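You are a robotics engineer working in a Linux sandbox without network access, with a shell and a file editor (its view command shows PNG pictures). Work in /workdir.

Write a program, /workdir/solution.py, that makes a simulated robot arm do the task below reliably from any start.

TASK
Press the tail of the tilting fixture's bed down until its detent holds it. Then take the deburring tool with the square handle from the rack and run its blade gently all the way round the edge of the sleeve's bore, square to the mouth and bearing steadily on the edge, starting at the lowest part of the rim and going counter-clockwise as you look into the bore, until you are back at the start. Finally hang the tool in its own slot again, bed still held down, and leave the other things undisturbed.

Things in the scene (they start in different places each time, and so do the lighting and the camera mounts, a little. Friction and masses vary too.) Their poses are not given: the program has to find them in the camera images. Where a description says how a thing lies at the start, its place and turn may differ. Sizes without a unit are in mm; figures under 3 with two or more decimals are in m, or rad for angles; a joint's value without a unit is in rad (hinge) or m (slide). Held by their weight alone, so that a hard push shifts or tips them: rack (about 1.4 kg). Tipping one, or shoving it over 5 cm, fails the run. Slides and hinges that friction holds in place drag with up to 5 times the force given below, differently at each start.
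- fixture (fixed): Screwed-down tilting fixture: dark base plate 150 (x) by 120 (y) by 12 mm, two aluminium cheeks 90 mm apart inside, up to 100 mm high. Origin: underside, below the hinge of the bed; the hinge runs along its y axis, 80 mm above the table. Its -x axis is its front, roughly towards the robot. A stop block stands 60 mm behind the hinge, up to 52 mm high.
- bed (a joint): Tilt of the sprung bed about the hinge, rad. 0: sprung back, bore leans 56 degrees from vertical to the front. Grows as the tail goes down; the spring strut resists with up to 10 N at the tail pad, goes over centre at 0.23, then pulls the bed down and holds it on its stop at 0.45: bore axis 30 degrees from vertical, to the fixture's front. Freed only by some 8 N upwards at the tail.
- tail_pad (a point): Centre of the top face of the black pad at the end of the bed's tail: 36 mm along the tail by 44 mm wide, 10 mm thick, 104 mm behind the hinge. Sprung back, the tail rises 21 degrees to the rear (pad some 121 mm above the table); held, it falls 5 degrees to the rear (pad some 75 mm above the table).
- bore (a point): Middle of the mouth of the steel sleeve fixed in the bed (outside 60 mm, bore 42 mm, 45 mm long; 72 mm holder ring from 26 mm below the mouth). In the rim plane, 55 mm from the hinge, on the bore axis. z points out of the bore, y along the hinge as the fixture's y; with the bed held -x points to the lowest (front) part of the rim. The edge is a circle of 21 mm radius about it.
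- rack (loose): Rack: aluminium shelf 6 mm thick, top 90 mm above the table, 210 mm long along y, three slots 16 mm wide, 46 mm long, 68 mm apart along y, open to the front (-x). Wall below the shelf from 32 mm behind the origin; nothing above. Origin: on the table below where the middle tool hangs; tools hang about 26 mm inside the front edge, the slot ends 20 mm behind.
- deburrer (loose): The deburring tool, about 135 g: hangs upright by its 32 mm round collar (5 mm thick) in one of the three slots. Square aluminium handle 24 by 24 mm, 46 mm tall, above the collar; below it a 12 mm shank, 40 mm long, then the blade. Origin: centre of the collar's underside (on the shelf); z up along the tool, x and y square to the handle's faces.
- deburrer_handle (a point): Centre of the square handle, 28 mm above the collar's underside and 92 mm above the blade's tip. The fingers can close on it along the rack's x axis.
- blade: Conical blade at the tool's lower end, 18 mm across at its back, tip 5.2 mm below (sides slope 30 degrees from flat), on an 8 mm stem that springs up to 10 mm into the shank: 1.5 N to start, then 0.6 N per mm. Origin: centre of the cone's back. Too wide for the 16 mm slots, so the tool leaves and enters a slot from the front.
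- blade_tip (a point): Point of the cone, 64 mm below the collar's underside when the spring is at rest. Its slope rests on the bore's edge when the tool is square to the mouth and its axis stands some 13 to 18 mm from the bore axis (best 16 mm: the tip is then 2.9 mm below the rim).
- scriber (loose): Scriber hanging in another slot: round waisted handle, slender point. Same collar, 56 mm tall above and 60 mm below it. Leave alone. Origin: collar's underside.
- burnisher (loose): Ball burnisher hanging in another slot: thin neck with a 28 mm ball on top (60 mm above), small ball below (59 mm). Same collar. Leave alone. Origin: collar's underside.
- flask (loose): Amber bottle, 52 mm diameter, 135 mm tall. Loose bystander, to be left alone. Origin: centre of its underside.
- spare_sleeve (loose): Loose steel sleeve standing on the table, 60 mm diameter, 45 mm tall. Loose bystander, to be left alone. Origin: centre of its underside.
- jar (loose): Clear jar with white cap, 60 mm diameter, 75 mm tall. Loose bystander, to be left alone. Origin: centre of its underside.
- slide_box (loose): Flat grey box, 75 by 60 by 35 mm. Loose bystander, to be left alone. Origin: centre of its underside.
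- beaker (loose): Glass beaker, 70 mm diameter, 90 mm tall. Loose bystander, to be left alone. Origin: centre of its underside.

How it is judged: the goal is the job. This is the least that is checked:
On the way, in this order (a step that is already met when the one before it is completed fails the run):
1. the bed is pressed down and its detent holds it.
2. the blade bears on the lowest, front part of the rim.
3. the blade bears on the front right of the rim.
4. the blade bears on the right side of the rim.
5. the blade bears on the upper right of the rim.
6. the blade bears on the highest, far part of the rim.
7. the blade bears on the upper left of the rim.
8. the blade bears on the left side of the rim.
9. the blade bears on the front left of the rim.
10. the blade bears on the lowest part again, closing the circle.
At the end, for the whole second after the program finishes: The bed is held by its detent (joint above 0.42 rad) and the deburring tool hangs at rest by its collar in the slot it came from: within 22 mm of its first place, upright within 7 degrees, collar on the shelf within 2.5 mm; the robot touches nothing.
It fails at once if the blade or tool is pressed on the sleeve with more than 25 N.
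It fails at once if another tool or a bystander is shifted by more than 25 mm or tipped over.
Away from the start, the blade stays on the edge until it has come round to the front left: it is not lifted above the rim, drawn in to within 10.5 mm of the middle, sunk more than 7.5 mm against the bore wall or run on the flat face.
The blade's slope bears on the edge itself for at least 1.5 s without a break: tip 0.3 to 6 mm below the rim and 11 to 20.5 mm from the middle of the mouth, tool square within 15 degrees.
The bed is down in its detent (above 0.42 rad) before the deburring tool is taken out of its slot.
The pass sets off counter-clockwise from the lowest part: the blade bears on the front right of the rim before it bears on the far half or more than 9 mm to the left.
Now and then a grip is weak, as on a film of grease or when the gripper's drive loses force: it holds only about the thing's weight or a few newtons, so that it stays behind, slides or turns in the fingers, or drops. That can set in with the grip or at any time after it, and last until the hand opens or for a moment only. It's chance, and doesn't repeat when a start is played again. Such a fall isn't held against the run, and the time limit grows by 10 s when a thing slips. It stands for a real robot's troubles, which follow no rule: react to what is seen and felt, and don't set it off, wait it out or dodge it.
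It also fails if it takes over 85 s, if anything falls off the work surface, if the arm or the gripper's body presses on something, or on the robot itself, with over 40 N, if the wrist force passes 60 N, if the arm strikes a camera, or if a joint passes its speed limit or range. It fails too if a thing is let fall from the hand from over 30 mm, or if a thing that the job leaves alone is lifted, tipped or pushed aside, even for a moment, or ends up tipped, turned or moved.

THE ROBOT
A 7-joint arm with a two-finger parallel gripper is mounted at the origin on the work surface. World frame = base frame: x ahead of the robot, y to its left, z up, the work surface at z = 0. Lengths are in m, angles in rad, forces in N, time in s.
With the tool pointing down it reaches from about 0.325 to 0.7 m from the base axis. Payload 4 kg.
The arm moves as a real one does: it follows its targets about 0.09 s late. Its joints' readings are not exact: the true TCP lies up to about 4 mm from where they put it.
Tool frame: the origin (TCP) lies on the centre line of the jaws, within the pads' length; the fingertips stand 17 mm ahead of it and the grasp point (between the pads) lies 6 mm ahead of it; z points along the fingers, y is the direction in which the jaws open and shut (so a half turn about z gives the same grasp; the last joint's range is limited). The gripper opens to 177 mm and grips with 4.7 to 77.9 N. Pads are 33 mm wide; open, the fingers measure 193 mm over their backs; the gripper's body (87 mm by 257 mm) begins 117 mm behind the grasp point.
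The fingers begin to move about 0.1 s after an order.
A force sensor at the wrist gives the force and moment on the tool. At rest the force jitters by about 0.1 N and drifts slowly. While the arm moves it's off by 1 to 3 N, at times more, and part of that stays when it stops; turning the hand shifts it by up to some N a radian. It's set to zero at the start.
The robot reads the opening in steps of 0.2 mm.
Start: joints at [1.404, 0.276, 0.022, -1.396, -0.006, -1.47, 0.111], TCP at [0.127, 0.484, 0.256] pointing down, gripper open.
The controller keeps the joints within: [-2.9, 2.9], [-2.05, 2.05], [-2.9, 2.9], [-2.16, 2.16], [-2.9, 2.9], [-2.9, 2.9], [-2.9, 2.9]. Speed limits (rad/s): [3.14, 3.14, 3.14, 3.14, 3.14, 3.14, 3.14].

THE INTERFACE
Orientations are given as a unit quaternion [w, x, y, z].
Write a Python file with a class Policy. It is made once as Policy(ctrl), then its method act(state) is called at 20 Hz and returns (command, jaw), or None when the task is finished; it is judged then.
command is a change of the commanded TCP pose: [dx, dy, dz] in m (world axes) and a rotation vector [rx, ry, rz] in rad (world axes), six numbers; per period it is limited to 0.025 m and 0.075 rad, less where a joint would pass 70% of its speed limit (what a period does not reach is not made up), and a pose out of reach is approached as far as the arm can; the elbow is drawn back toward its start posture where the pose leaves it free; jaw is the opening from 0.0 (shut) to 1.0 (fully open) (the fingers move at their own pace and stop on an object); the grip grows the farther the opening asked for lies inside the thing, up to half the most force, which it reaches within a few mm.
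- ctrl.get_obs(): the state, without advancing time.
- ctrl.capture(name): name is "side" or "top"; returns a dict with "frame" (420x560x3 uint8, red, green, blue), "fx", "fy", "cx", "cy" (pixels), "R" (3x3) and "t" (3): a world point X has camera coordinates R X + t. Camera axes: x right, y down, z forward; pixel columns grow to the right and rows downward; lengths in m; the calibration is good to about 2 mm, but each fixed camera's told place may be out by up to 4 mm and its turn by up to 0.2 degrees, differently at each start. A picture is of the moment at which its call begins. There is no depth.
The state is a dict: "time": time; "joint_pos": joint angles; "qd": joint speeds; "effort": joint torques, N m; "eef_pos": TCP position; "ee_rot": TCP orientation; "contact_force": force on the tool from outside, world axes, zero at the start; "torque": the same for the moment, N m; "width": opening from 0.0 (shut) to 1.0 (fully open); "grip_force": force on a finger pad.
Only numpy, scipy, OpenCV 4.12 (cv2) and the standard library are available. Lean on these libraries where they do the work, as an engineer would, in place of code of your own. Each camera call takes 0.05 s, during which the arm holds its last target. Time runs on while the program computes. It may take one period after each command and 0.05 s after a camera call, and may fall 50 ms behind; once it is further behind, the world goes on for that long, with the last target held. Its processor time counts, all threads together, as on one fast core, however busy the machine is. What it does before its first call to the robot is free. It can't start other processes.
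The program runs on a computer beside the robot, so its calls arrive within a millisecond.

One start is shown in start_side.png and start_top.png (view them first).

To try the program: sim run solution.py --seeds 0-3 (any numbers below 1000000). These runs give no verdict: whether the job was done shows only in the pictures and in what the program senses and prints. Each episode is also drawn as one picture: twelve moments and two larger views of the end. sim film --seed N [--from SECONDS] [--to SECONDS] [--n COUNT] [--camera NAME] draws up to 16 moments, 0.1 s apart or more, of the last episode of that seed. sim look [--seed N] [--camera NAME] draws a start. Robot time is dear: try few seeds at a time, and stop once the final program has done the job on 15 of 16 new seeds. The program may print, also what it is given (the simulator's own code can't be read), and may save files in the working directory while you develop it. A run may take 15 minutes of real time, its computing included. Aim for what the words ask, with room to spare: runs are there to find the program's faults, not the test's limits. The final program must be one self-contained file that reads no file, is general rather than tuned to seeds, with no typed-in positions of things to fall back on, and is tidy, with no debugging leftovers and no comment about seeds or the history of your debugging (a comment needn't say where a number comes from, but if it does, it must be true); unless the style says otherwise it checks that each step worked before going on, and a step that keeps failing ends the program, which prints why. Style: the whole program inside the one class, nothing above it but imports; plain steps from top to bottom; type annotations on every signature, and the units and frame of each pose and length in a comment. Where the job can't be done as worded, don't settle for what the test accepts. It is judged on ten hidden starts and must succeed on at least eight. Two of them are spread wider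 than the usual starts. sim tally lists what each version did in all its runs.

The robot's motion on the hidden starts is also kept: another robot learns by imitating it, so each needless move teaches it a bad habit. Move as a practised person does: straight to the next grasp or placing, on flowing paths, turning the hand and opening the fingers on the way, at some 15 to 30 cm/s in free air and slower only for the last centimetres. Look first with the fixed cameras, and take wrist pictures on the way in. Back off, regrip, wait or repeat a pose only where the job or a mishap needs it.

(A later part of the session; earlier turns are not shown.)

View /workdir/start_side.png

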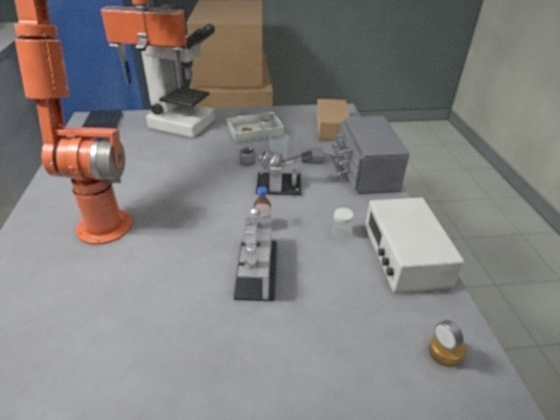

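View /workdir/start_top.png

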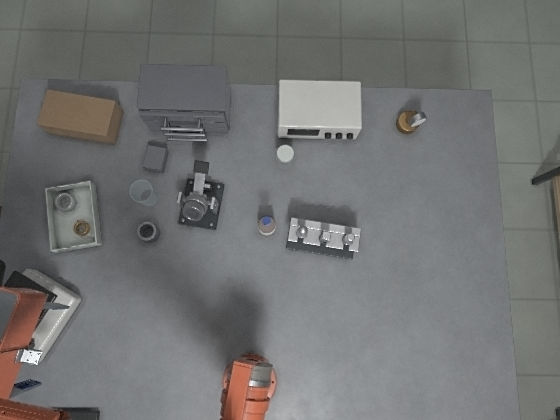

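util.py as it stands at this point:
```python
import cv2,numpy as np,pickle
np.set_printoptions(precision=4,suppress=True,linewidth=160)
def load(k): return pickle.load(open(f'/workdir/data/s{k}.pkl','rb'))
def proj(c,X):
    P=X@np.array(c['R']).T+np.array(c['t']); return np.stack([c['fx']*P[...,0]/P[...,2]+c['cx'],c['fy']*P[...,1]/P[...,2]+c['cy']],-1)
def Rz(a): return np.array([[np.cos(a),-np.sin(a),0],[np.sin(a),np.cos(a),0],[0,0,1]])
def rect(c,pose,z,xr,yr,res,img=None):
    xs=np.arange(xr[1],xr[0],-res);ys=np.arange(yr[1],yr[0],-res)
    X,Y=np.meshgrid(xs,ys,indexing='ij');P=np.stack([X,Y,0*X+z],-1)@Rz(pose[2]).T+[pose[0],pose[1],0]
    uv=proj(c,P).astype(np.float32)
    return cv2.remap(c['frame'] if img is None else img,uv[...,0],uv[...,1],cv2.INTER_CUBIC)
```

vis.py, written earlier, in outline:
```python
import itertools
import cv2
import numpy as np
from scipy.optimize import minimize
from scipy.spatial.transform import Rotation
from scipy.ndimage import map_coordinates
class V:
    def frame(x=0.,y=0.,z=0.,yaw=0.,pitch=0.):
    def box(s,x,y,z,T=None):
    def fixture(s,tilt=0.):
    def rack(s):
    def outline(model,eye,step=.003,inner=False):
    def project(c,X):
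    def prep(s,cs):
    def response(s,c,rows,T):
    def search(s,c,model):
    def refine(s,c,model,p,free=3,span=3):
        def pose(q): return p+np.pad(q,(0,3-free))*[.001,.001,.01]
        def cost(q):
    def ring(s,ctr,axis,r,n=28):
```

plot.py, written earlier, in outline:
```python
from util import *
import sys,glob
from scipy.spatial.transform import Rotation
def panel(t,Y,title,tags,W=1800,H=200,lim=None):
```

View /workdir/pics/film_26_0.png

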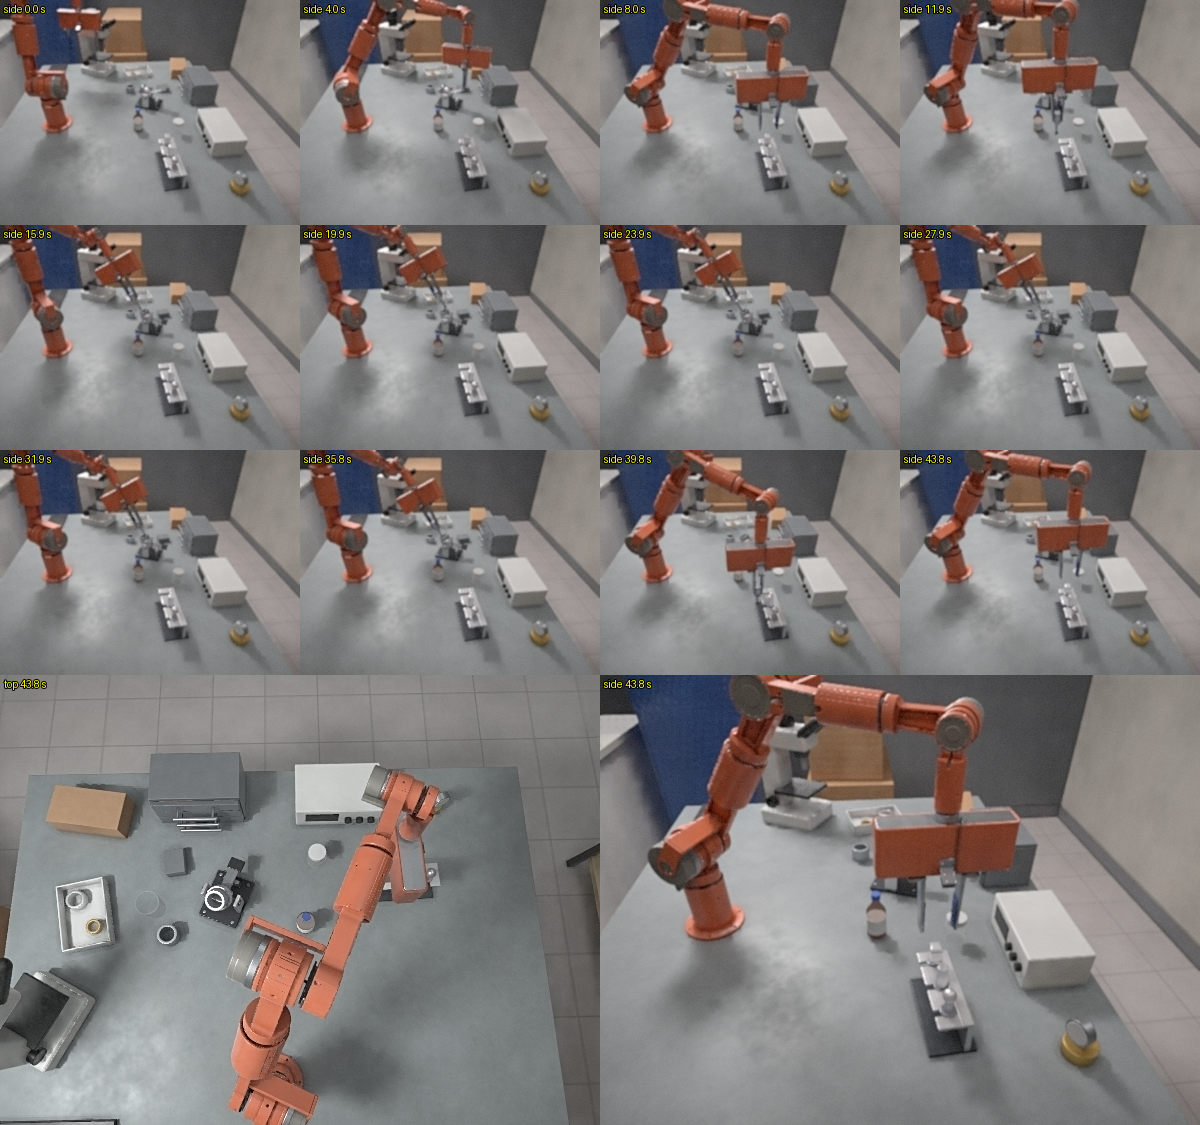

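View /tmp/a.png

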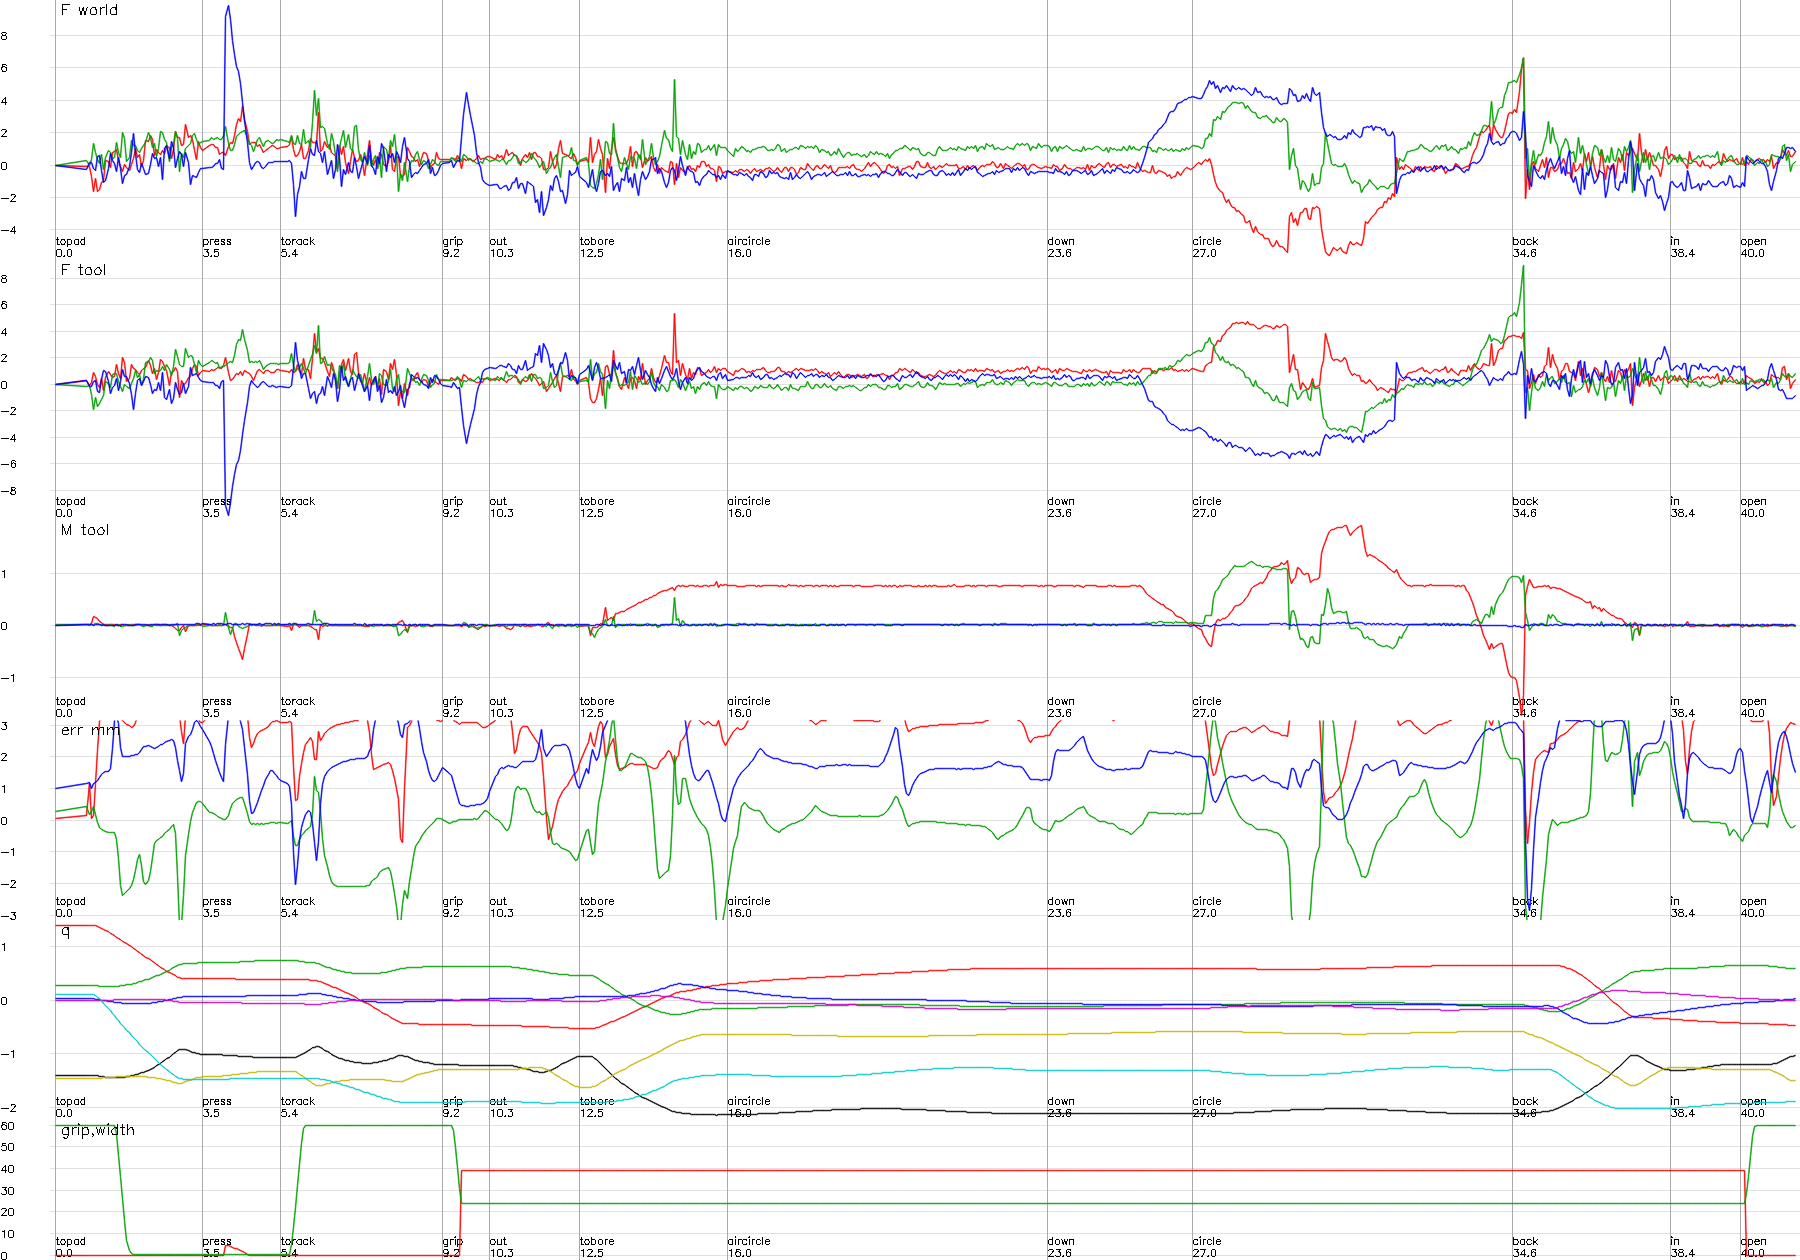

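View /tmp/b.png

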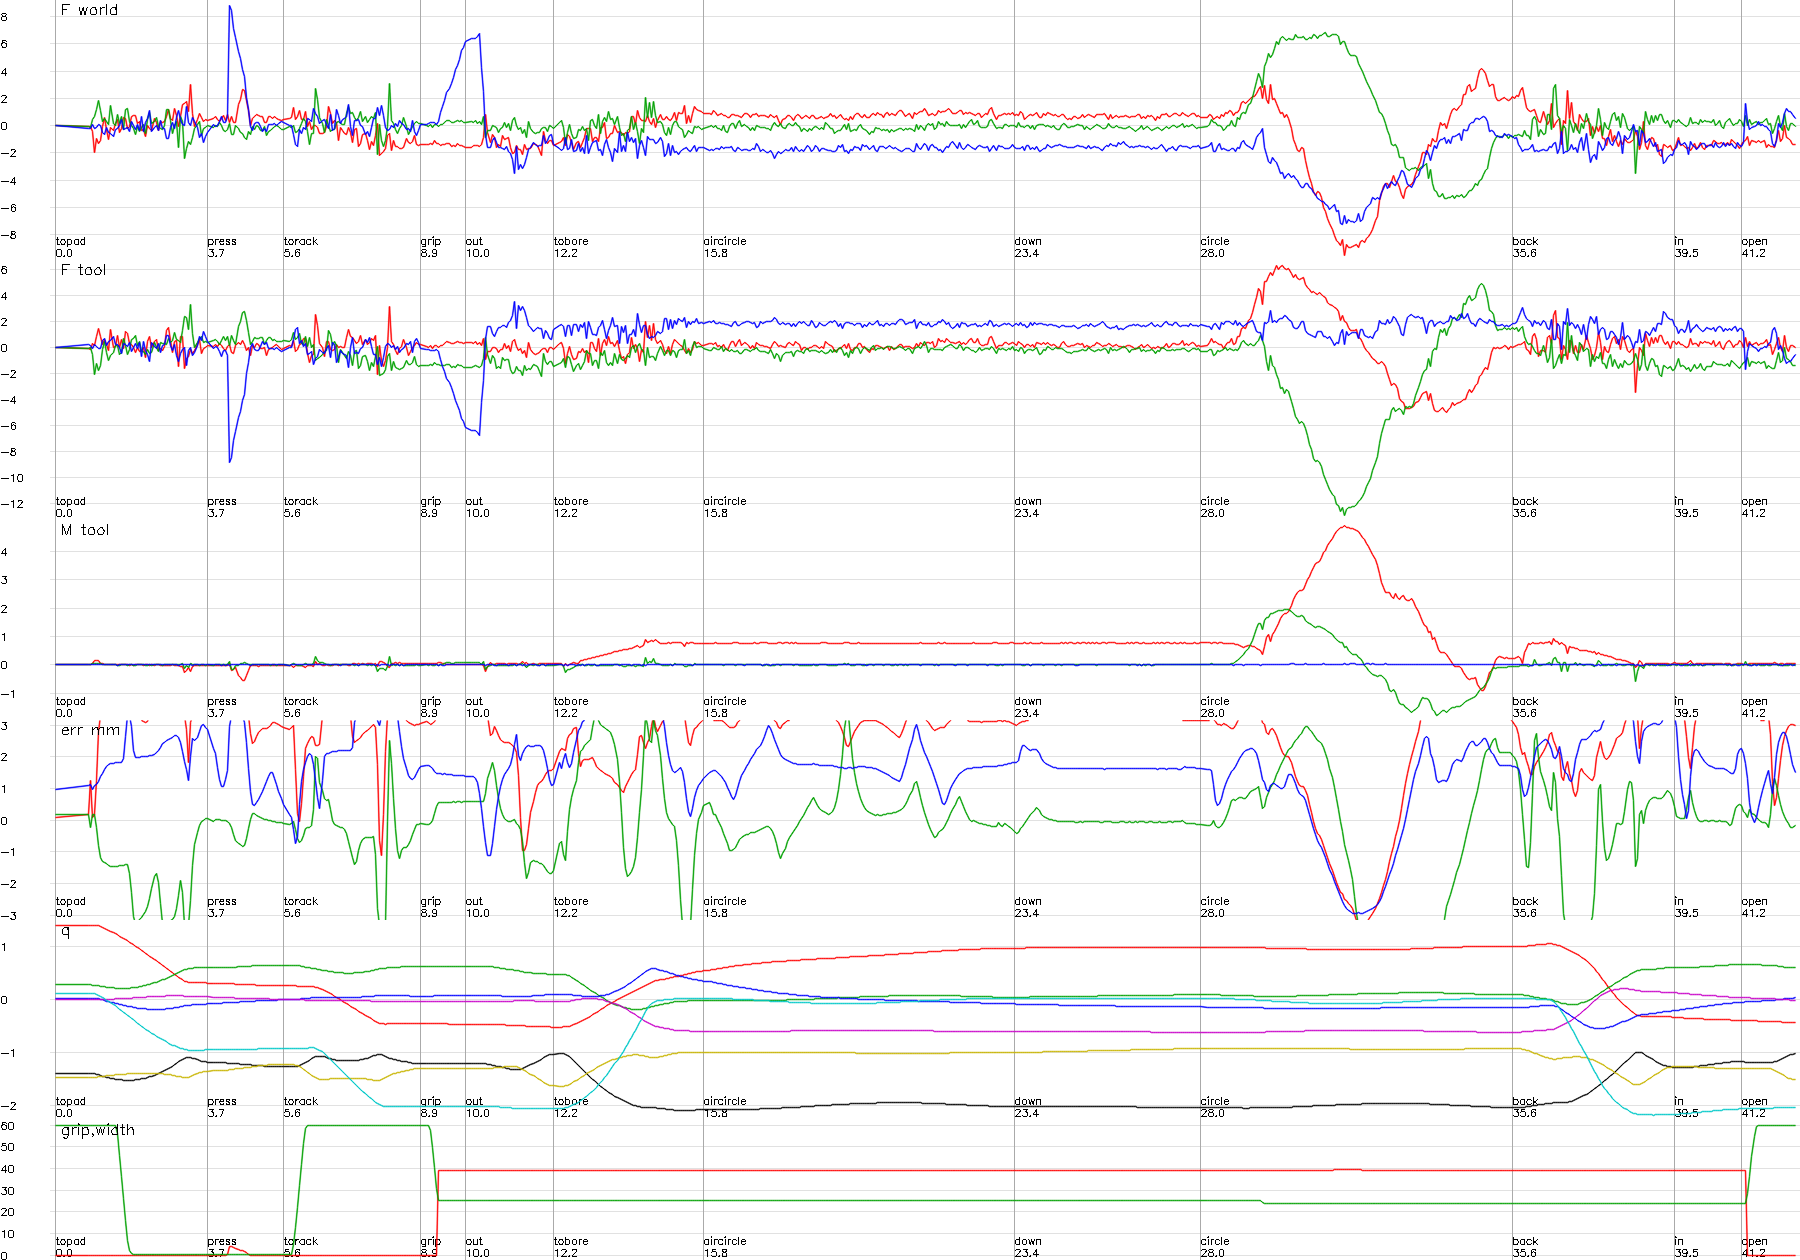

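```bash
cd /workdir; cat > an1.py <<'E'
from util import *
from vis import *
import glob
v=V()
for f in sorted(glob.glob('logs/e*.pkl'))[:2]:
    log,pics,(fx,r,k,dx)=pickle.load(open(f,'rb'));g=lambda k:np.array([l[k] for l in log]);tags=g('tag');t=g('time')
    B=v.frame(fx[0],fx[1],0,fx[2])@v.frame(z=.08,pitch=-np.pi/6)@v.frame(z=.055)
    R=Rotation.from_quat(g('ee_rot')[:,[1,2,3,0]]);tip=g('eef_pos')+R.apply([0,0,.094]);p=(tip-B[:3,3])@B[:3,:3]*1000
    F=g('contact_force')@B[:3,:3];M=g('torque')@B[:3,:3];i0=np.where(tags=='down')[0][0];F-=F[i0:i0+15].mean(0);M-=M[i0:i0+15].mean(0)
    L=np.c_[M[:,1],-M[:,0]];m=tags=='circle';arm=(L[m]*F[m,:2]).sum()/(F[m,:2]**2).sum();print('arm',arm, 'tilt',(R.apply([0,0,-1])@B[:3,:3])[i0]);L/=arm
    for i in range(i0+30,np.where(m)[0][-1],4): print(tags[i],f'{t[i]:.2f}',p[i].round(1),F[i].round(1),L[i].round(2),'ratio %.2f'%(np.hypot(*L[i])/F[i,2]),'ang %.0f posang %.0f'%(np.degrees(np.arctan2(L[i,1],L[i,0])),np.degrees(np.arctan2(-p[i,1],-p[i,0]))),'h %.1f'%(p[i,2]+(F[i,2]-1.5)/.6))
E
python3 an1.py
cat > kin.py <<'E'
from util import *
import glob
from scipy.optimize import least_squares
from scipy.spatial.transform import Rotation as Ro
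Q=[];P=[];Rr=[]
for f in sorted(glob.glob('logs/e*.pkl'))[:2]:
    log=pickle.load(open(f,'rb'))[0][::8];Q+=[l['joint_pos'] for l in log];P+=[l['eef_pos'] for l in log];Rr+=[l['ee_rot'][[1,2,3,0]] for l in log]
Q=np.array(Q);P=np.array(P);Rr=Ro.from_quat(Rr)
import itertools
for sg in itertools.product((1,-1),repeat=2):
    ax=np.array([[0,0,1],[0,1,0],[0,0,1],[0,sg[0],0],[0,0,1],[0,sg[1],0],[0,0,1]])
    R=Ro.identity(len(Q));Rs=[]
    for j in range(7): R=R*Ro.from_rotvec(Q[:,j:j+1]*ax[j]);Rs.append(R.as_matrix())
    E=(R.inv()*Rr);print(sg,E.mean().as_rotvec(),(E*E.mean().inv()).magnitude().max())
    if (E*E.mean().inv()).magnitude().max()<.02:
        A=np.concatenate([np.tile([[0],[0],[1.]],(len(Q),1,1)),Rs[2],Rs[4],Rs[6]],2).reshape(-1,10);x=np.linalg.lstsq(A,P.ravel(),rcond=None)[0];print(x,np.abs(A@x-P.ravel()).max())
E
python3 kin.py
```

```text
arm -0.32364541361252697 tilt [-0.0022 -0.0022  1.    ]
down 25.06 [-12.4  -1.    1.4] [-0.   0.  -0.1] [-0.03 -0.02] ratio -0.57 ang -144 posang 5 h -1.2
down 25.26 [-12.4  -1.2   0.3] [ 0.2 -0.1  0.1] [0.05 0.01] ratio 0.39 ang 9 posang 5 h -2.0
down 25.46 [-12.4  -1.3  -0.9] [-0.  -0.1  0.1] [0.03 0.  ] ratio 0.34 ang 4 posang 6 h -3.3
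down 25.66 [-12.3  -1.3  -2.1] [-0.  -0.1  0. ] [0.   0.02] ratio 0.41 ang 74 posang 6 h -4.6
down 25.86 [-12.   -1.   -3.2] [0.3 0.1 0.8] [0.3  0.07] ratio 0.37 ang 14 posang 5 h -4.4
down 26.06 [-11.5  -0.8  -4.3] [ 1.1 -0.2  1.8] [0.73 0.11] ratio 0.42 ang 8 posang 4 h -3.8
down 26.26 [-11.6  -0.8  -5.5] [1.2 0.1 2.5] [1.13 0.16] ratio 0.46 ang 8 posang 4 h -3.8
down 26.46 [-11.6  -0.8  -6.7] [1.4 0.  3.4] [1.4  0.12] ratio 0.41 ang 5 posang 4 h -3.6
down 26.66 [-11.6  -0.8  -7.5] [ 1.8 -0.1  3.8] [1.81 0.12] ratio 0.48 ang 4 posang 4 h -3.7
down 26.86 [-11.7  -0.8  -7.6] [2.2 0.  3.8] [2.15 0.09] ratio 0.56 ang 2 posang 4 h -3.7
circle 27.16 [-11.8  -0.8  -7.6] [ 2.6 -0.   3.7] [2.51 0.04] ratio 0.67 ang 1 posang 4 h -3.9
circle 27.36 [-12.2  -0.7  -7.9] [3.2 0.4 4.3] [3.37 0.56] ratio 0.80 ang 9 posang 4 h -3.3
circle 27.56 [-12.8  -1.5  -8.4] [2.4 1.9 4.6] [2.24 1.97] ratio 0.65 ang 41 posang 7 h -3.3
circle 27.76 [-11.   -6.2  -8.1] [1.7 2.7 4.9] [1.93 2.75] ratio 0.68 ang 55 posang 29 h -2.4
circle 27.96 [-9.5 -9.7 -7.9] [1.5 3.5 5.2] [1.44 3.31] ratio 0.69 ang 66 posang 46 h -1.7
circle 28.16 [ -7.6 -12.5  -7.9] [1.1 3.6 5.2] [1.07 3.43] ratio 0.68 ang 73 posang 58 h -1.6
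circle 28.36 [ -5.6 -14.4  -7.9] [0.5 3.4 5.3] [0.42 3.67] ratio 0.70 ang 83 posang 69 h -1.6
circle 28.56 [ -3.  -15.9  -7.9] [-0.1  3.2  5.7] [-0.05  3.5 ] ratio 0.61 ang 91 posang 79 h -0.8
circle 28.76 [ -0.2 -16.8  -7.8] [-0.6  3.4  5.7] [-0.47  3.43] ratio 0.60 ang 98 posang 89 h -0.8
circle 28.96 [  2.4 -17.2  -7.9] [-1.2  3.2  5.8] [-1.11  3.32] ratio 0.60 ang 109 posang 98 h -0.7
circle 29.16 [  5.  -17.2  -7.9] [-1.3  3.4  5.6] [-1.22  3.33] ratio 0.63 ang 110 posang 106 h -1.0
circle 29.36 [  8.5 -19.3  -7.5] [0.1 0.5 5.7] [-0.13  0.8 ] ratio 0.14 ang 99 posang 114 h -0.5
circle 29.56 [  9.9 -21.4  -7.6] [-0.8 -1.4  5.6] [-0.98 -0.86] ratio 0.23 ang -139 posang 115 h -0.8
circle 29.76 [ 13.5 -17.2  -7.6] [-1.1 -1.4  5.8] [-0.73 -1.31] ratio 0.26 ang -119 posang 128 h -0.4
circle 29.96 [ 16.2 -12.4  -7.6] [-0.3 -1.2  5.6] [-0.38 -1.11] ratio 0.21 ang -109 posang 142 h -0.8
circle 30.16 [16.1 -2.4 -8.5] [-2.7  2.7  4.3] [-2.65  1.14] ratio 0.67 ang 157 posang 172 h -3.9
circle 30.36 [16.6 -2.1 -8.5] [-3.3  0.7  4.3] [-3.34  0.64] ratio 0.78 ang 169 posang 173 h -3.7
circle 30.56 [16.9 -2.  -8.4] [-3.5  0.8  4.4] [-3.46  0.73] ratio 0.80 ang 168 posang 173 h -3.5
circle 30.76 [17.8 -0.9 -8.2] [-3.1 -0.1  4.5] [-3.01 -0.19] ratio 0.68 ang -176 posang 177 h -3.2
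circle 30.96 [18.8  0.6 -8.1] [-3.4 -0.3  4.4] [-3.54 -0.23] ratio 0.80 ang -176 posang -178 h -3.2
circle 31.16 [18.9  2.8 -8. ] [-2.1 -0.9  4.4] [-1.75 -0.71] ratio 0.43 ang -158 posang -171 h -3.1
circle 31.36 [17.1  6.7 -7.9] [-1.6 -1.2  4.2] [-1.66 -1.03] ratio 0.46 ang -148 posang -159 h -3.4
circle 31.56 [15.4  9.6 -7.7] [-1.1 -1.4  3.7] [-1.27 -1.28] ratio 0.49 ang -135 posang -148 h -4.0
circle 31.76 [13.4 11.9 -7.6] [-0.7 -1.4  3.3] [-0.86 -1.39] ratio 0.50 ang -122 posang -139 h -4.7
circle 31.96 [10.6 13.9 -8. ] [-0.3 -0.7 -0.1] [-0.38 -0.8 ] ratio -12.71 ang -115 posang -127 h -10.6
circle 32.16 [ 8.4 15.3 -7.7] [-0.1 -0.2 -0. ] [0.   0.03] ratio -0.73 ang 83 posang -119 h -10.3
circle 32.36 [ 5.3 16.  -7.7] [0.  0.  0.4] [0.01 0.01] ratio 0.03 ang 53 posang -108 h -9.6
circle 32.56 [ 2.3 16.4 -7.7] [ 0. -0. -0.] [-0.01  0.04] ratio -14.17 ang 101 posang -98 h -10.2
circle 32.76 [-0.7 14.9 -7.7] [0.  0.1 0.4] [-0.03  0.04] ratio 0.11 ang 128 posang -87 h -9.5
circle 32.96 [-3.4 13.5 -7.7] [0.1 0.1 0.1] [-0.01  0.04] ratio 0.36 ang 98 posang -76 h -10.0
circle 33.16 [-5.8 11.7 -7.7] [0.  0.2 0.2] [-0.01  0.04] ratio 0.18 ang 99 posang -64 h -9.8
circle 33.36 [-7.7  9.3 -7.6] [ 0.1 -0.   0.2] [0.02 0.01] ratio 0.12 ang 30 posang -50 h -9.7
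circle 33.56 [-9.3  7.4 -7.6] [ 0.2  0.4 -0. ] [ 0.41 -0.01] ratio -83.87 ang -2 posang -38 h -10.1
circle 33.76 [-9.7  5.8 -7.4] [ 1.5  0.3 -0.3] [1.73 0.31] ratio -6.56 ang 10 posang -31 h -10.4
circle 33.96 [-9.9  5.6 -7.4] [ 3.1  0.5 -0. ] [3.17 0.58] ratio -72.06 ang 10 posang -29 h -9.9
circle 34.16 [-10.    3.8  -7.5] [ 3.4  0.4 -0. ] [3.71 0.59] ratio -203.10 ang 9 posang -21 h -10.0
circle 34.36 [-9.6  1.5 -7.5] [3.2 1.7 0.2] [3.4 1.9] ratio 17.96 ang 29 posang -9 h -9.6
arm -0.3331309762949302 tilt [-0.0032 -0.0025  1.    ]
down 24.92 [-12.3   1.4   1.4] [-0.1 -0.   0.1] [-0.    0.02] ratio 0.14 ang 97 posang -6 h -0.8
down 25.12 [-12.3   1.4   0.2] [-0.  -0.3  0.1] [-0.04  0.03] ratio 0.82 ang 145 posang -6 h -2.1
down 25.32 [-12.3   1.4  -1. ] [ 0.  -0.1  0.1] [-0.04  0.01] ratio 0.42 ang 170 posang -6 h -3.3
down 25.52 [-12.3   1.4  -2.2] [ 0.  -0.  -0.1] [-0.02 -0.01] ratio -0.31 ang -146 posang -6 h -4.8
down 25.72 [-12.3   1.4  -3.4] [-0.2  0.   0.3] [-0.03  0.03] ratio 0.16 ang 128 posang -6 h -5.4
down 25.92 [-12.3   1.4  -4.6] [ 0.  -0.   0.1] [-0.02 -0.01] ratio 0.23 ang -156 posang -6 h -6.9
down 26.12 [-12.3   1.4  -5.8] [ 0.2 -0.2  0.2] [-0.01  0.02] ratio 0.08 ang 107 posang -6 h -7.9
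down 26.32 [-12.3   1.4  -7. ] [ 0.  -0.2  0. ] [-0. -0.] ratio 0.23 ang -139 posang -6 h -9.4
down 26.52 [-12.3   1.4  -8.2] [-0.1 -0.   0.2] [-0.02 -0.02] ratio 0.15 ang -125 posang -6 h -10.3
down 26.72 [-12.3   1.4  -9.4] [-0.  -0.2  0. ] [-0.01  0.  ] ratio 0.22 ang 167 posang -6 h -11.8
down 26.92 [-12.3   1.4 -10.6] [-0.  -0.1  0. ] [-0.04 -0.  ] ratio 12.19 ang -178 posang -6 h -13.1
down 27.12 [-12.3   1.4 -11.8] [ 0.   0.1 -0.2] [-0.02 -0.02] ratio -0.11 ang -143 posang -6 h -14.7
down 27.32 [-12.3   1.4 -13. ] [ 0.   0.1 -0.1] [-0.03  0.  ] ratio -0.29 ang 176 posang -6 h -15.6
down 27.52 [-12.4   1.4 -14.1] [0.2 0.3 0.1] [0.01 0.03] ratio 0.45 ang 63 posang -6 h -16.5
down 27.72 [-12.3   1.3 -14.4] [ 0.  0. -0.] [0.01 0.03] ratio -1.12 ang 69 posang -6 h -16.9
down 27.92 [-12.3   1.2 -14.4] [ 0.1 -0.1  0.1] [ 0.   -0.01] ratio 0.11 ang -86 posang -6 h -16.6
circle 28.22 [-12.3   1.1 -14.5] [0.1 0.4 0.4] [0.05 0.16] ratio 0.38 ang 72 posang -5 h -16.3
circle 28.42 [-12.8  -2.1 -15.3] [-0.1 -0.   0.4] [-0.03 -0.  ] ratio 0.08 ang -173 posang 9 h -17.1
circle 28.62 [-11.7  -4.3 -14.5] [ 0.   0.1 -0.2] [-0.    0.04] ratio -0.21 ang 96 posang 20 h -17.4
circle 28.82 [-10.3  -6.4 -14.1] [ 0.1  0.  -0.3] [0.1  0.31] ratio -0.98 ang 73 posang 32 h -17.1
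circle 29.02 [ -7.9  -8.4 -14. ] [0.8 1.3 0.2] [0.47 1.04] ratio 5.90 ang 66 posang 47 h -16.1
circle 29.22 [ -5.5  -9.9 -14. ] [ 0.4  2.5 -0.3] [0.31 2.62] ratio -8.70 ang 83 posang 61 h -17.0
circle 29.42 [ -3.7 -11.9 -14.3] [1.1 4.1 0.7] [0.73 4.41] ratio 6.73 ang 81 posang 73 h -15.7
circle 29.62 [ -2.2 -13.1 -14.6] [-1.5  5.2 -0.2] [-0.88  5.05] ratio -24.07 ang 100 posang 81 h -17.4
circle 29.82 [  0.5 -13.1 -14.3] [-1.9  6.1 -0.1] [-1.65  5.66] ratio -40.50 ang 106 posang 92 h -17.0
circle 30.02 [  2.6 -12.7 -13.9] [-3.3  5.9 -0.7] [-3.1  5.9] ratio -10.15 ang 118 posang 101 h -17.5
circle 30.22 [  5.  -11.9 -13.4] [-4.5  5.2  0.3] [-4.61  5.41] ratio 27.01 ang 130 posang 113 h -15.5
circle 30.42 [  6.8 -10.8 -13.6] [-5.4  5.1 -0.1] [-5.54  5.19] ratio -51.50 ang 137 posang 122 h -16.4
circle 30.62 [  8.4  -9.5 -13.8] [-7.2  4.3  0.9] [-7.08  4.45] ratio 9.73 ang 148 posang 132 h -14.9
circle 30.82 [  9.4  -8.4 -14.2] [-8.4  3.8  0.6] [-8.58  4.06] ratio 15.41 ang 155 posang 138 h -15.7
circle 31.02 [ 10.6  -6.9 -14.5] [-9.9  3.7  1. ] [-9.86  3.77] ratio 10.54 ang 159 posang 147 h -15.3
circle 31.22 [ 11.1  -5.9 -14.9] [-11.3   2.9   1.8] [-11.47   2.97] ratio 6.76 ang 165 posang 152 h -14.5
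circle 31.42 [ 11.7  -4.9 -15.5] [-12.1   2.3   0.5] [-12.3    2.45] ratio 24.05 ang 169 posang 157 h -17.2
circle 31.62 [ 12.   -3.5 -15.9] [-12.1   1.1   0.8] [-12.16   1.4 ] ratio 15.28 ang 173 posang 164 h -17.0
circle 31.82 [ 12.   -3.2 -15.9] [-11.6   0.6   1.2] [-11.85   0.86] ratio 9.82 ang 176 posang 165 h -16.4
circle 32.02 [ 12.   -1.9 -16.3] [-10.5  -0.4   1. ] [-10.62  -0.22] ratio 10.37 ang -179 posang 171 h -17.0
circle 32.22 [ 11.9  -0.8 -16.6] [-8.7 -1.2  0.7] [-8.86 -1.04] ratio 13.21 ang -173 posang 176 h -18.0
circle 32.42 [ 11.5   0.9 -16.7] [-5.9 -1.4 -0. ] [-5.91 -1.23] ratio -1011.65 ang -168 posang -176 h -19.2
circle 32.62 [ 11.    3.1 -16.6] [-4.7 -3.1 -0.1] [-4.93 -2.7 ] ratio -41.92 ang -151 posang -165 h -19.4
circle 32.82 [  9.9   6.  -16.3] [-4.5 -4.1  0.2] [-4.7  -3.99] ratio 30.34 ang -140 posang -149 h -18.4
circle 33.02 [  9.5   6.7 -16.3] [-4.5 -4.9 -0.5] [-4.55 -4.57] ratio -13.19 ang -135 posang -145 h -19.6
circle 33.22 [  8.1   8.6 -15.6] [-3.6 -4.4 -0.5] [-3.99 -4.62] ratio -12.46 ang -131 posang -133 h -18.9
circle 33.42 [  7.4   9.  -15.4] [-1.6 -3.7  0.1] [-1.93 -3.54] ratio 77.80 ang -119 posang -129 h -17.8
circle 33.62 [  3.4  11.6 -15.5] [-0.2 -4.5 -0.3] [-0.49 -4.66] ratio -17.51 ang -96 posang -106 h -18.4
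circle 33.82 [ -0.4  12.6 -15.7] [ 1.6 -5.  -0.2] [ 0.92 -5.02] ratio -30.91 ang -80 posang -88 h -18.5
circle 34.02 [ -3.3  12.5 -15.4] [ 1.7 -5.  -0.2] [ 1.54 -4.86] ratio -23.67 ang -72 posang -75 h -18.2
circle 34.22 [ -5.3  12.  -14.9] [ 2.4 -4.6 -0.3] [ 2.4  -4.45] ratio -17.58 ang -62 posang -66 h -17.8
circle 34.42 [ -7.7  11.  -14.4] [ 3.6 -4.2 -0.5] [ 3.45 -3.94] ratio -10.04 ang -49 posang -55 h -17.7
circle 34.62 [ -9.3   9.8 -13.9] [ 3.9 -3.5 -0.1] [ 3.76 -3.48] ratio -82.40 ang -43 posang -47 h -16.5
circle 34.82 [-11.    8.3 -13.6] [ 5.1 -2.4 -0.4] [ 4.96 -2.51] ratio -14.42 ang -27 posang -37 h -16.8
circle 35.02 [-12.3   6.1 -13.6] [ 3.1 -1.3 -0.4] [ 3.09 -1.32] ratio -9.19 ang -23 posang -26 h -16.7
circle 35.22 [-12.9   4.  -13.8] [ 1.5 -0.3  0.1] [ 1.55 -0.26] ratio 16.62 ang -10 posang -17 h -16.1
circle 35.42 [-13.    3.8 -13.9] [ 1.6 -0.2  0.1] [ 1.55 -0.24] ratio 12.21 ang -9 posang -16 h -16.2
(1, 1) [ 0.0148 -1.4489  2.7875] 1.1438857377509226
(1, -1) [ 0.7943  2.6527 -0.5753] 2.8676916496345912
(-1, 1) [0.8778 2.2914 1.9618] 2.616876150002945
(-1, -1) [-0.     -0.      3.1416] 7.551727547035583e-16
[ 0.2373  0.0019 -0.0057  0.4421  0.0041 -0.0481  0.3746 -0.0005 -0.0011  0.3638] 0.032994796457006315
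```

```bash
cd /workdir; cat > kin.py <<'E'
from util import *
import glob
from scipy.spatial.transform import Rotation as Ro
ax=np.array([[0,0,1],[0,1,0],[0,0,1],[0,-1,0],[0,0,1],[0,-1,0],[0,0,1]])
def chain(Q):
    R=Ro.identity(len(Q));Rs=[]
    for j in range(7): R=R*Ro.from_rotvec(Q[:,j:j+1]*ax[j]);Rs.append(R.as_matrix())
    return Rs
if __name__=='__main__':
  Q=[];P=[]
  for f in sorted(glob.glob('logs/e*.pkl'))[:2]:
    log=pickle.load(open(f,'rb'))[0][::4];Q+=[l['joint_pos'] for l in log];P+=[l['eef_pos'] for l in log]
  Q=np.array(Q);P=np.array(P);Rs=chain(Q)
  A=np.concatenate([np.tile(np.eye(3),(len(Q),1,1))]+Rs,2).reshape(-1,24);x=np.linalg.lstsq(A,P.ravel(),rcond=1e-9)[0];print(x.reshape(-1,3),np.abs(A@x-P.ravel()).max());np.save('/tmp/links.npy',x.reshape(-1,3))
E
python3 kin.py; python3 - <<'E'
import sys;sys.path.insert(0,'/workdir')
from plot import *
log=pickle.load(open(sorted(glob.glob('/workdir/logs/e*.pkl'))[1],'rb'))[0];log=[l for l in log if 14<l['time']<24.5];g=lambda k:np.array([l[k] for l in log]);t=g('time');tags=g('tag')
e=(g('eef_pos')[3:]-g('cmd')[:-3,:3]*.8-g('cmd')[1:-2,:3]*.2)*1000;e=np.vstack([e[:3],e])
E=g('effort');cv2.imwrite('/tmp/a.png',np.vstack([panel(t,e,'err',tags,H=300),panel(t,g('qd'),'qd',tags,H=400,lim=(-.15,.15)),panel(t,E-E.mean(0),'eff',tags,H=400)]))
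E
```

View /tmp/a.png

```text
[[ 0.     -0.      0.1169]
 [ 0.      0.0328  0.117 ]
 [-0.      0.0328  0.2243]
 [ 0.     -0.0329  0.2243]
 [ 0.     -0.0329  0.1876]
 [-0.     -0.0263  0.1876]
 [ 0.     -0.0263  0.1859]
 [ 0.      0.      0.1859]] 1.6375789613221059e-15
```

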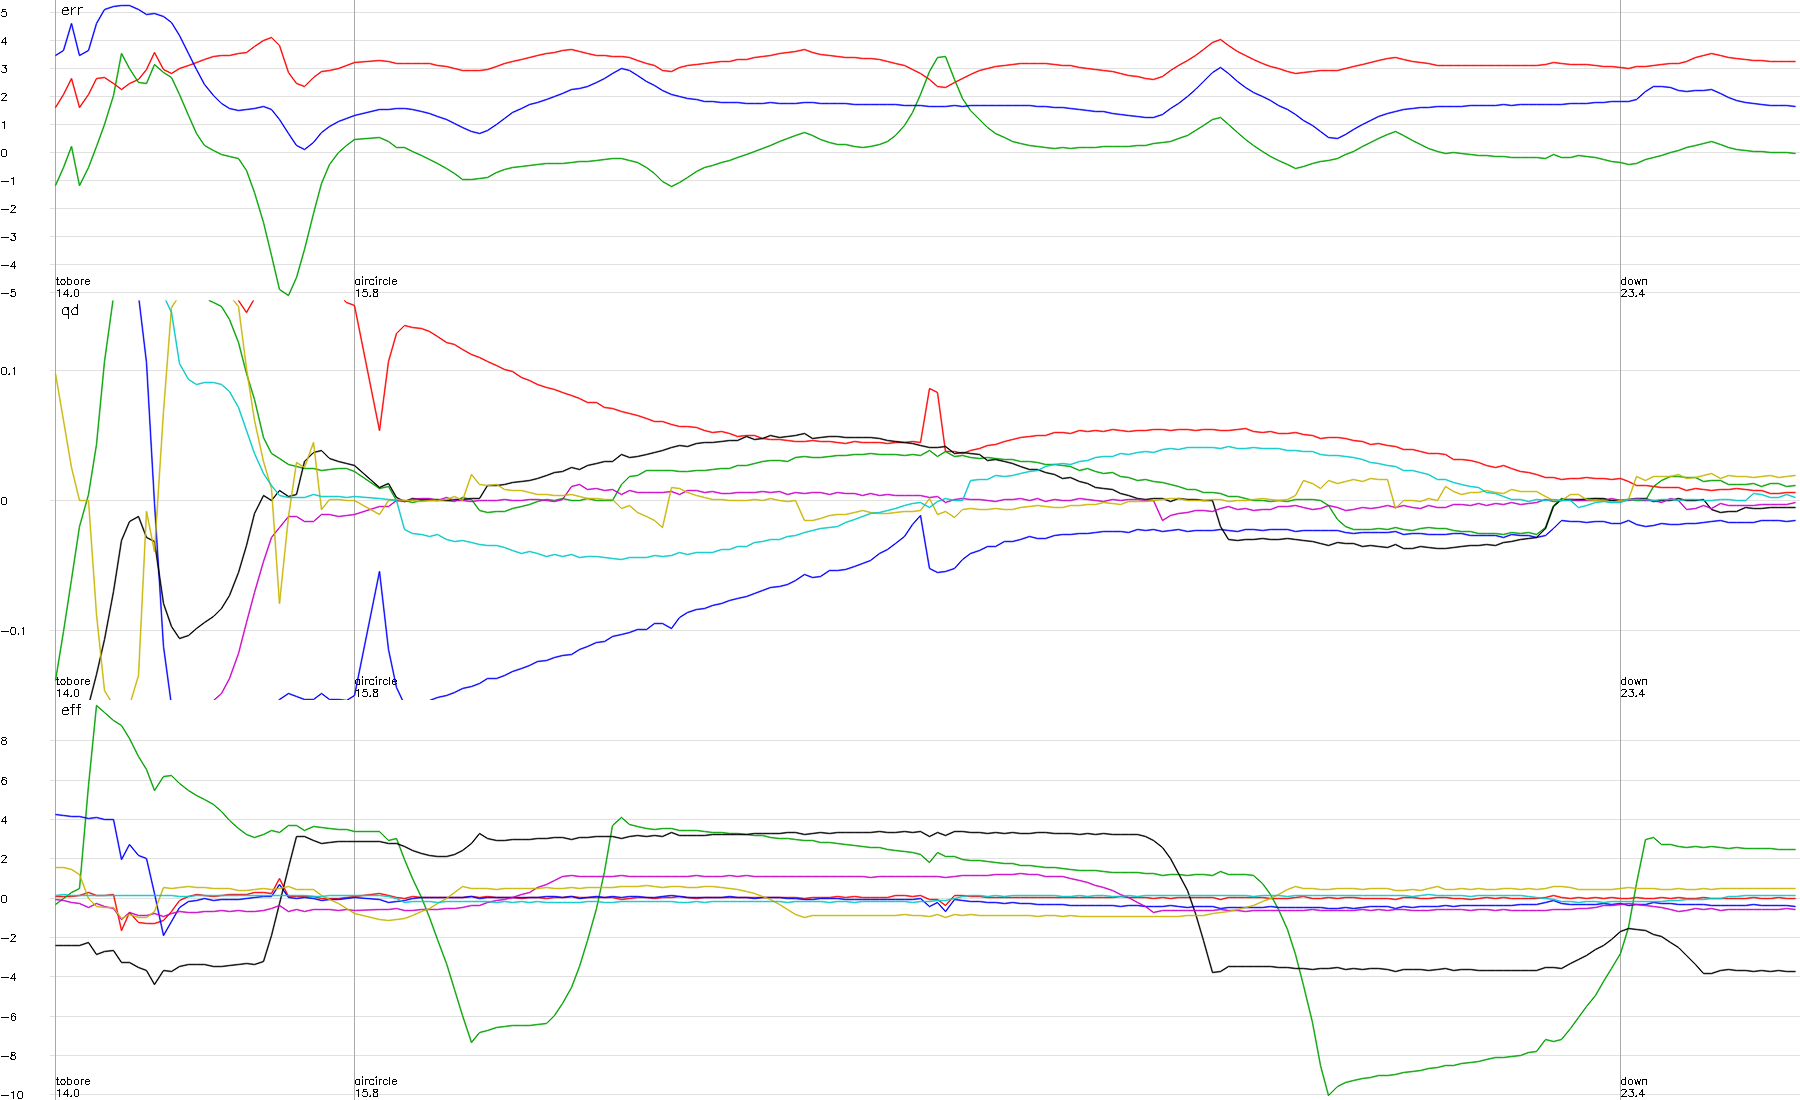

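```bash
cd /workdir; cat > reach.py <<'E'
from kin import *
L=np.load('/tmp/links.npy');q0=np.array([1.404,0.276,0.022,-1.396,-0.006,-1.47,0.111]);lim=np.array([2.9,2.05,2.9,2.16,2.9,2.9,2.9])
def fk(q):
    Rs=[r[0] for r in chain(q[None])];p=L[0].copy();O=[]
    for R,l in zip(Rs,L[1:]): O.append(p.copy());p=p+R@l
    Z=np.array([R@a for R,a in zip(Rs,ax)]);J=np.vstack([np.cross(Z,p-np.array(O)).T,Z.T])
    return p,Ro.from_matrix(Rs[-1])*Ro.from_rotvec([0,0,np.pi]),J
def rot(p): return Ro.from_euler('ZXY',[p[3],p[4],np.pi])*Ro.from_rotvec([0,0,np.pi/2])
def wrist(p): return p[:3]-rot(p).apply([0,0,.3718])
def d(p): return np.linalg.norm(wrist(p)-[0,0,.234])
PP=np.load('/tmp/pp.npy')
print('limit d: .394 .. .82')
for beta in(0,15,20,25,30):
    b=np.radians(beta);o=[];r=[]
    for f in PP[:,0]:
        t=np.radians(30);x=-.055*.5-.094*.5-.016*.866;z=.08+.149*.866-.008-.008
        o.append(d(np.r_[f[:2]+x*np.array([np.cos(f[2]),np.sin(f[2])]),z,f[2]-np.pi/2,t-b]))
    for k in PP[:,2]:
      for y in(-.068,.068):
        ds=[[d(np.r_[k[:2]+Rz(k[2])[:2,:2]@[x,y],z,k[2],s*b]) for x,z in((0,.12),(-.045,.13),(-.045,.27))] for s in(-1,1)]
        r.append([min(min(v)-.394,.82-max(v)) for v in ds])
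    r=np.array(r);print(beta,'bore',np.sort(o)[:5].round(3),'rack margins lean+y',r[:,0].min().round(3),(r[:,0]<.03).sum(),'lean-y',r[:,1].min().round(3),'best',r.max(1).min().round(3))
print(wrist(np.array([0,0,0,0,.5])),wrist(np.array([0,0,0,-np.pi/2,.5])),rot(np.array([0,0,0,0,0])).as_matrix())
print([round(d(np.r_[f[:2]+.1*np.array([np.cos(f[2]),np.sin(f[2])]),.2,0,0]),2) for f in PP[:,0]])
# flask relative to the rack / fixture
for k in range(24):
    c=load(k)['top'][0];im=c['frame'].astype(int);m=(im[...,2]-im[...,0]>45);m[330:]=0;v,u=np.nonzero(m);u,v=np.median(u),np.median(v)
    R=np.array(c['R']);e=-R.T@c['t'];ray=R.T@[(u-c['cx'])/c['fx'],(v-c['cy'])/c['fy'],1];X=e+ray*(.133-e[2])/ray[2]
    print(k,[((X[:2]-PP[k,i,:2])@Rz(PP[k,i,2])[:2,:2]*1000).round() for i in(2,0)],end=';')
E
python3 reach.py
```

```text
limit d: .394 .. .82
0 bore [0.343 0.348 0.359 0.36  0.36 ] rack margins lean+y -0.013 2 lean-y -0.013 best -0.013
15 bore [0.426 0.432 0.444 0.445 0.447] rack margins lean+y 0.054 0 lean-y -0.075 best 0.054
20 bore [0.453 0.458 0.471 0.472 0.474] rack margins lean+y 0.057 0 lean-y -0.093 best 0.077
25 bore [0.479 0.484 0.495 0.497 0.498] rack margins lean+y 0.048 0 lean-y -0.111 best 0.093
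30 bore [0.503 0.509 0.515 0.52  0.522] rack margins lean+y 0.039 0 lean-y -0.127 best 0.083
[-0.     -0.1783  0.3263] [-0.1783  0.      0.3263] [[-0.  1.  0.]
 [ 1.  0.  0.]
 [-0.  0. -1.]]
[np.float64(0.71), np.float64(0.75), np.float64(0.74), np.float64(0.68), np.float64(0.68), np.float64(0.7), np.float64(0.67), np.float64(0.73), np.float64(0.75), np.float64(0.69), np.float64(0.74), np.float64(0.75), np.float64(0.77), np.float64(0.7), np.float64(0.77), np.float64(0.67), np.float64(0.65), np.float64(0.69), np.float64(0.64), np.float64(0.64), np.float64(0.66), np.float64(0.69), np.float64(0.73), np.float64(0.67)]
0 [array([-94., 287.]), array([  20., -250.])];1 [array([-110.,  204.]), array([-152., -196.])];2 [array([-79., 305.]), array([ -73., -114.])];3 [array([-80., 267.]), array([ -64., -217.])];4 [array([-200.,  159.]), array([ -57., -129.])];5 [array([-94., 114.]), array([  14., -320.])];6 [array([ -1., 166.]), array([  -5., -210.])];7 [array([-117.,  246.]), array([-141., -227.])];8 [array([-103.,  303.]), array([ -83., -326.])];9 [array([ 51., 298.]), array([ -54., -120.])];10 [array([ 15., 220.]), array([ -76., -125.])];11 [array([-176.,  288.]), array([ -31., -198.])];12 [array([ 10., 274.]), array([ -82., -270.])];13 [array([ -3., 201.]), array([ -46., -199.])];14 [array([-72., 151.]), array([-154.,  -75.])];15 [array([-96., 147.]), array([ -88., -118.])];16 [array([-84., 231.]), array([ -10., -238.])];17 [array([-144.,  126.]), array([-121., -115.])];18 [array([-136.,  188.]), array([  89., -203.])];19 [array([-107.,  195.]), array([ 112., -289.])];20 [array([-224.,  258.]), array([-139., -129.])];21 [array([-90., 153.]), array([  60., -240.])];22 [array([ -6., 269.]), array([-118., -126.])];23 [array([-110.,  152.]), array([ -44., -124.])];
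```

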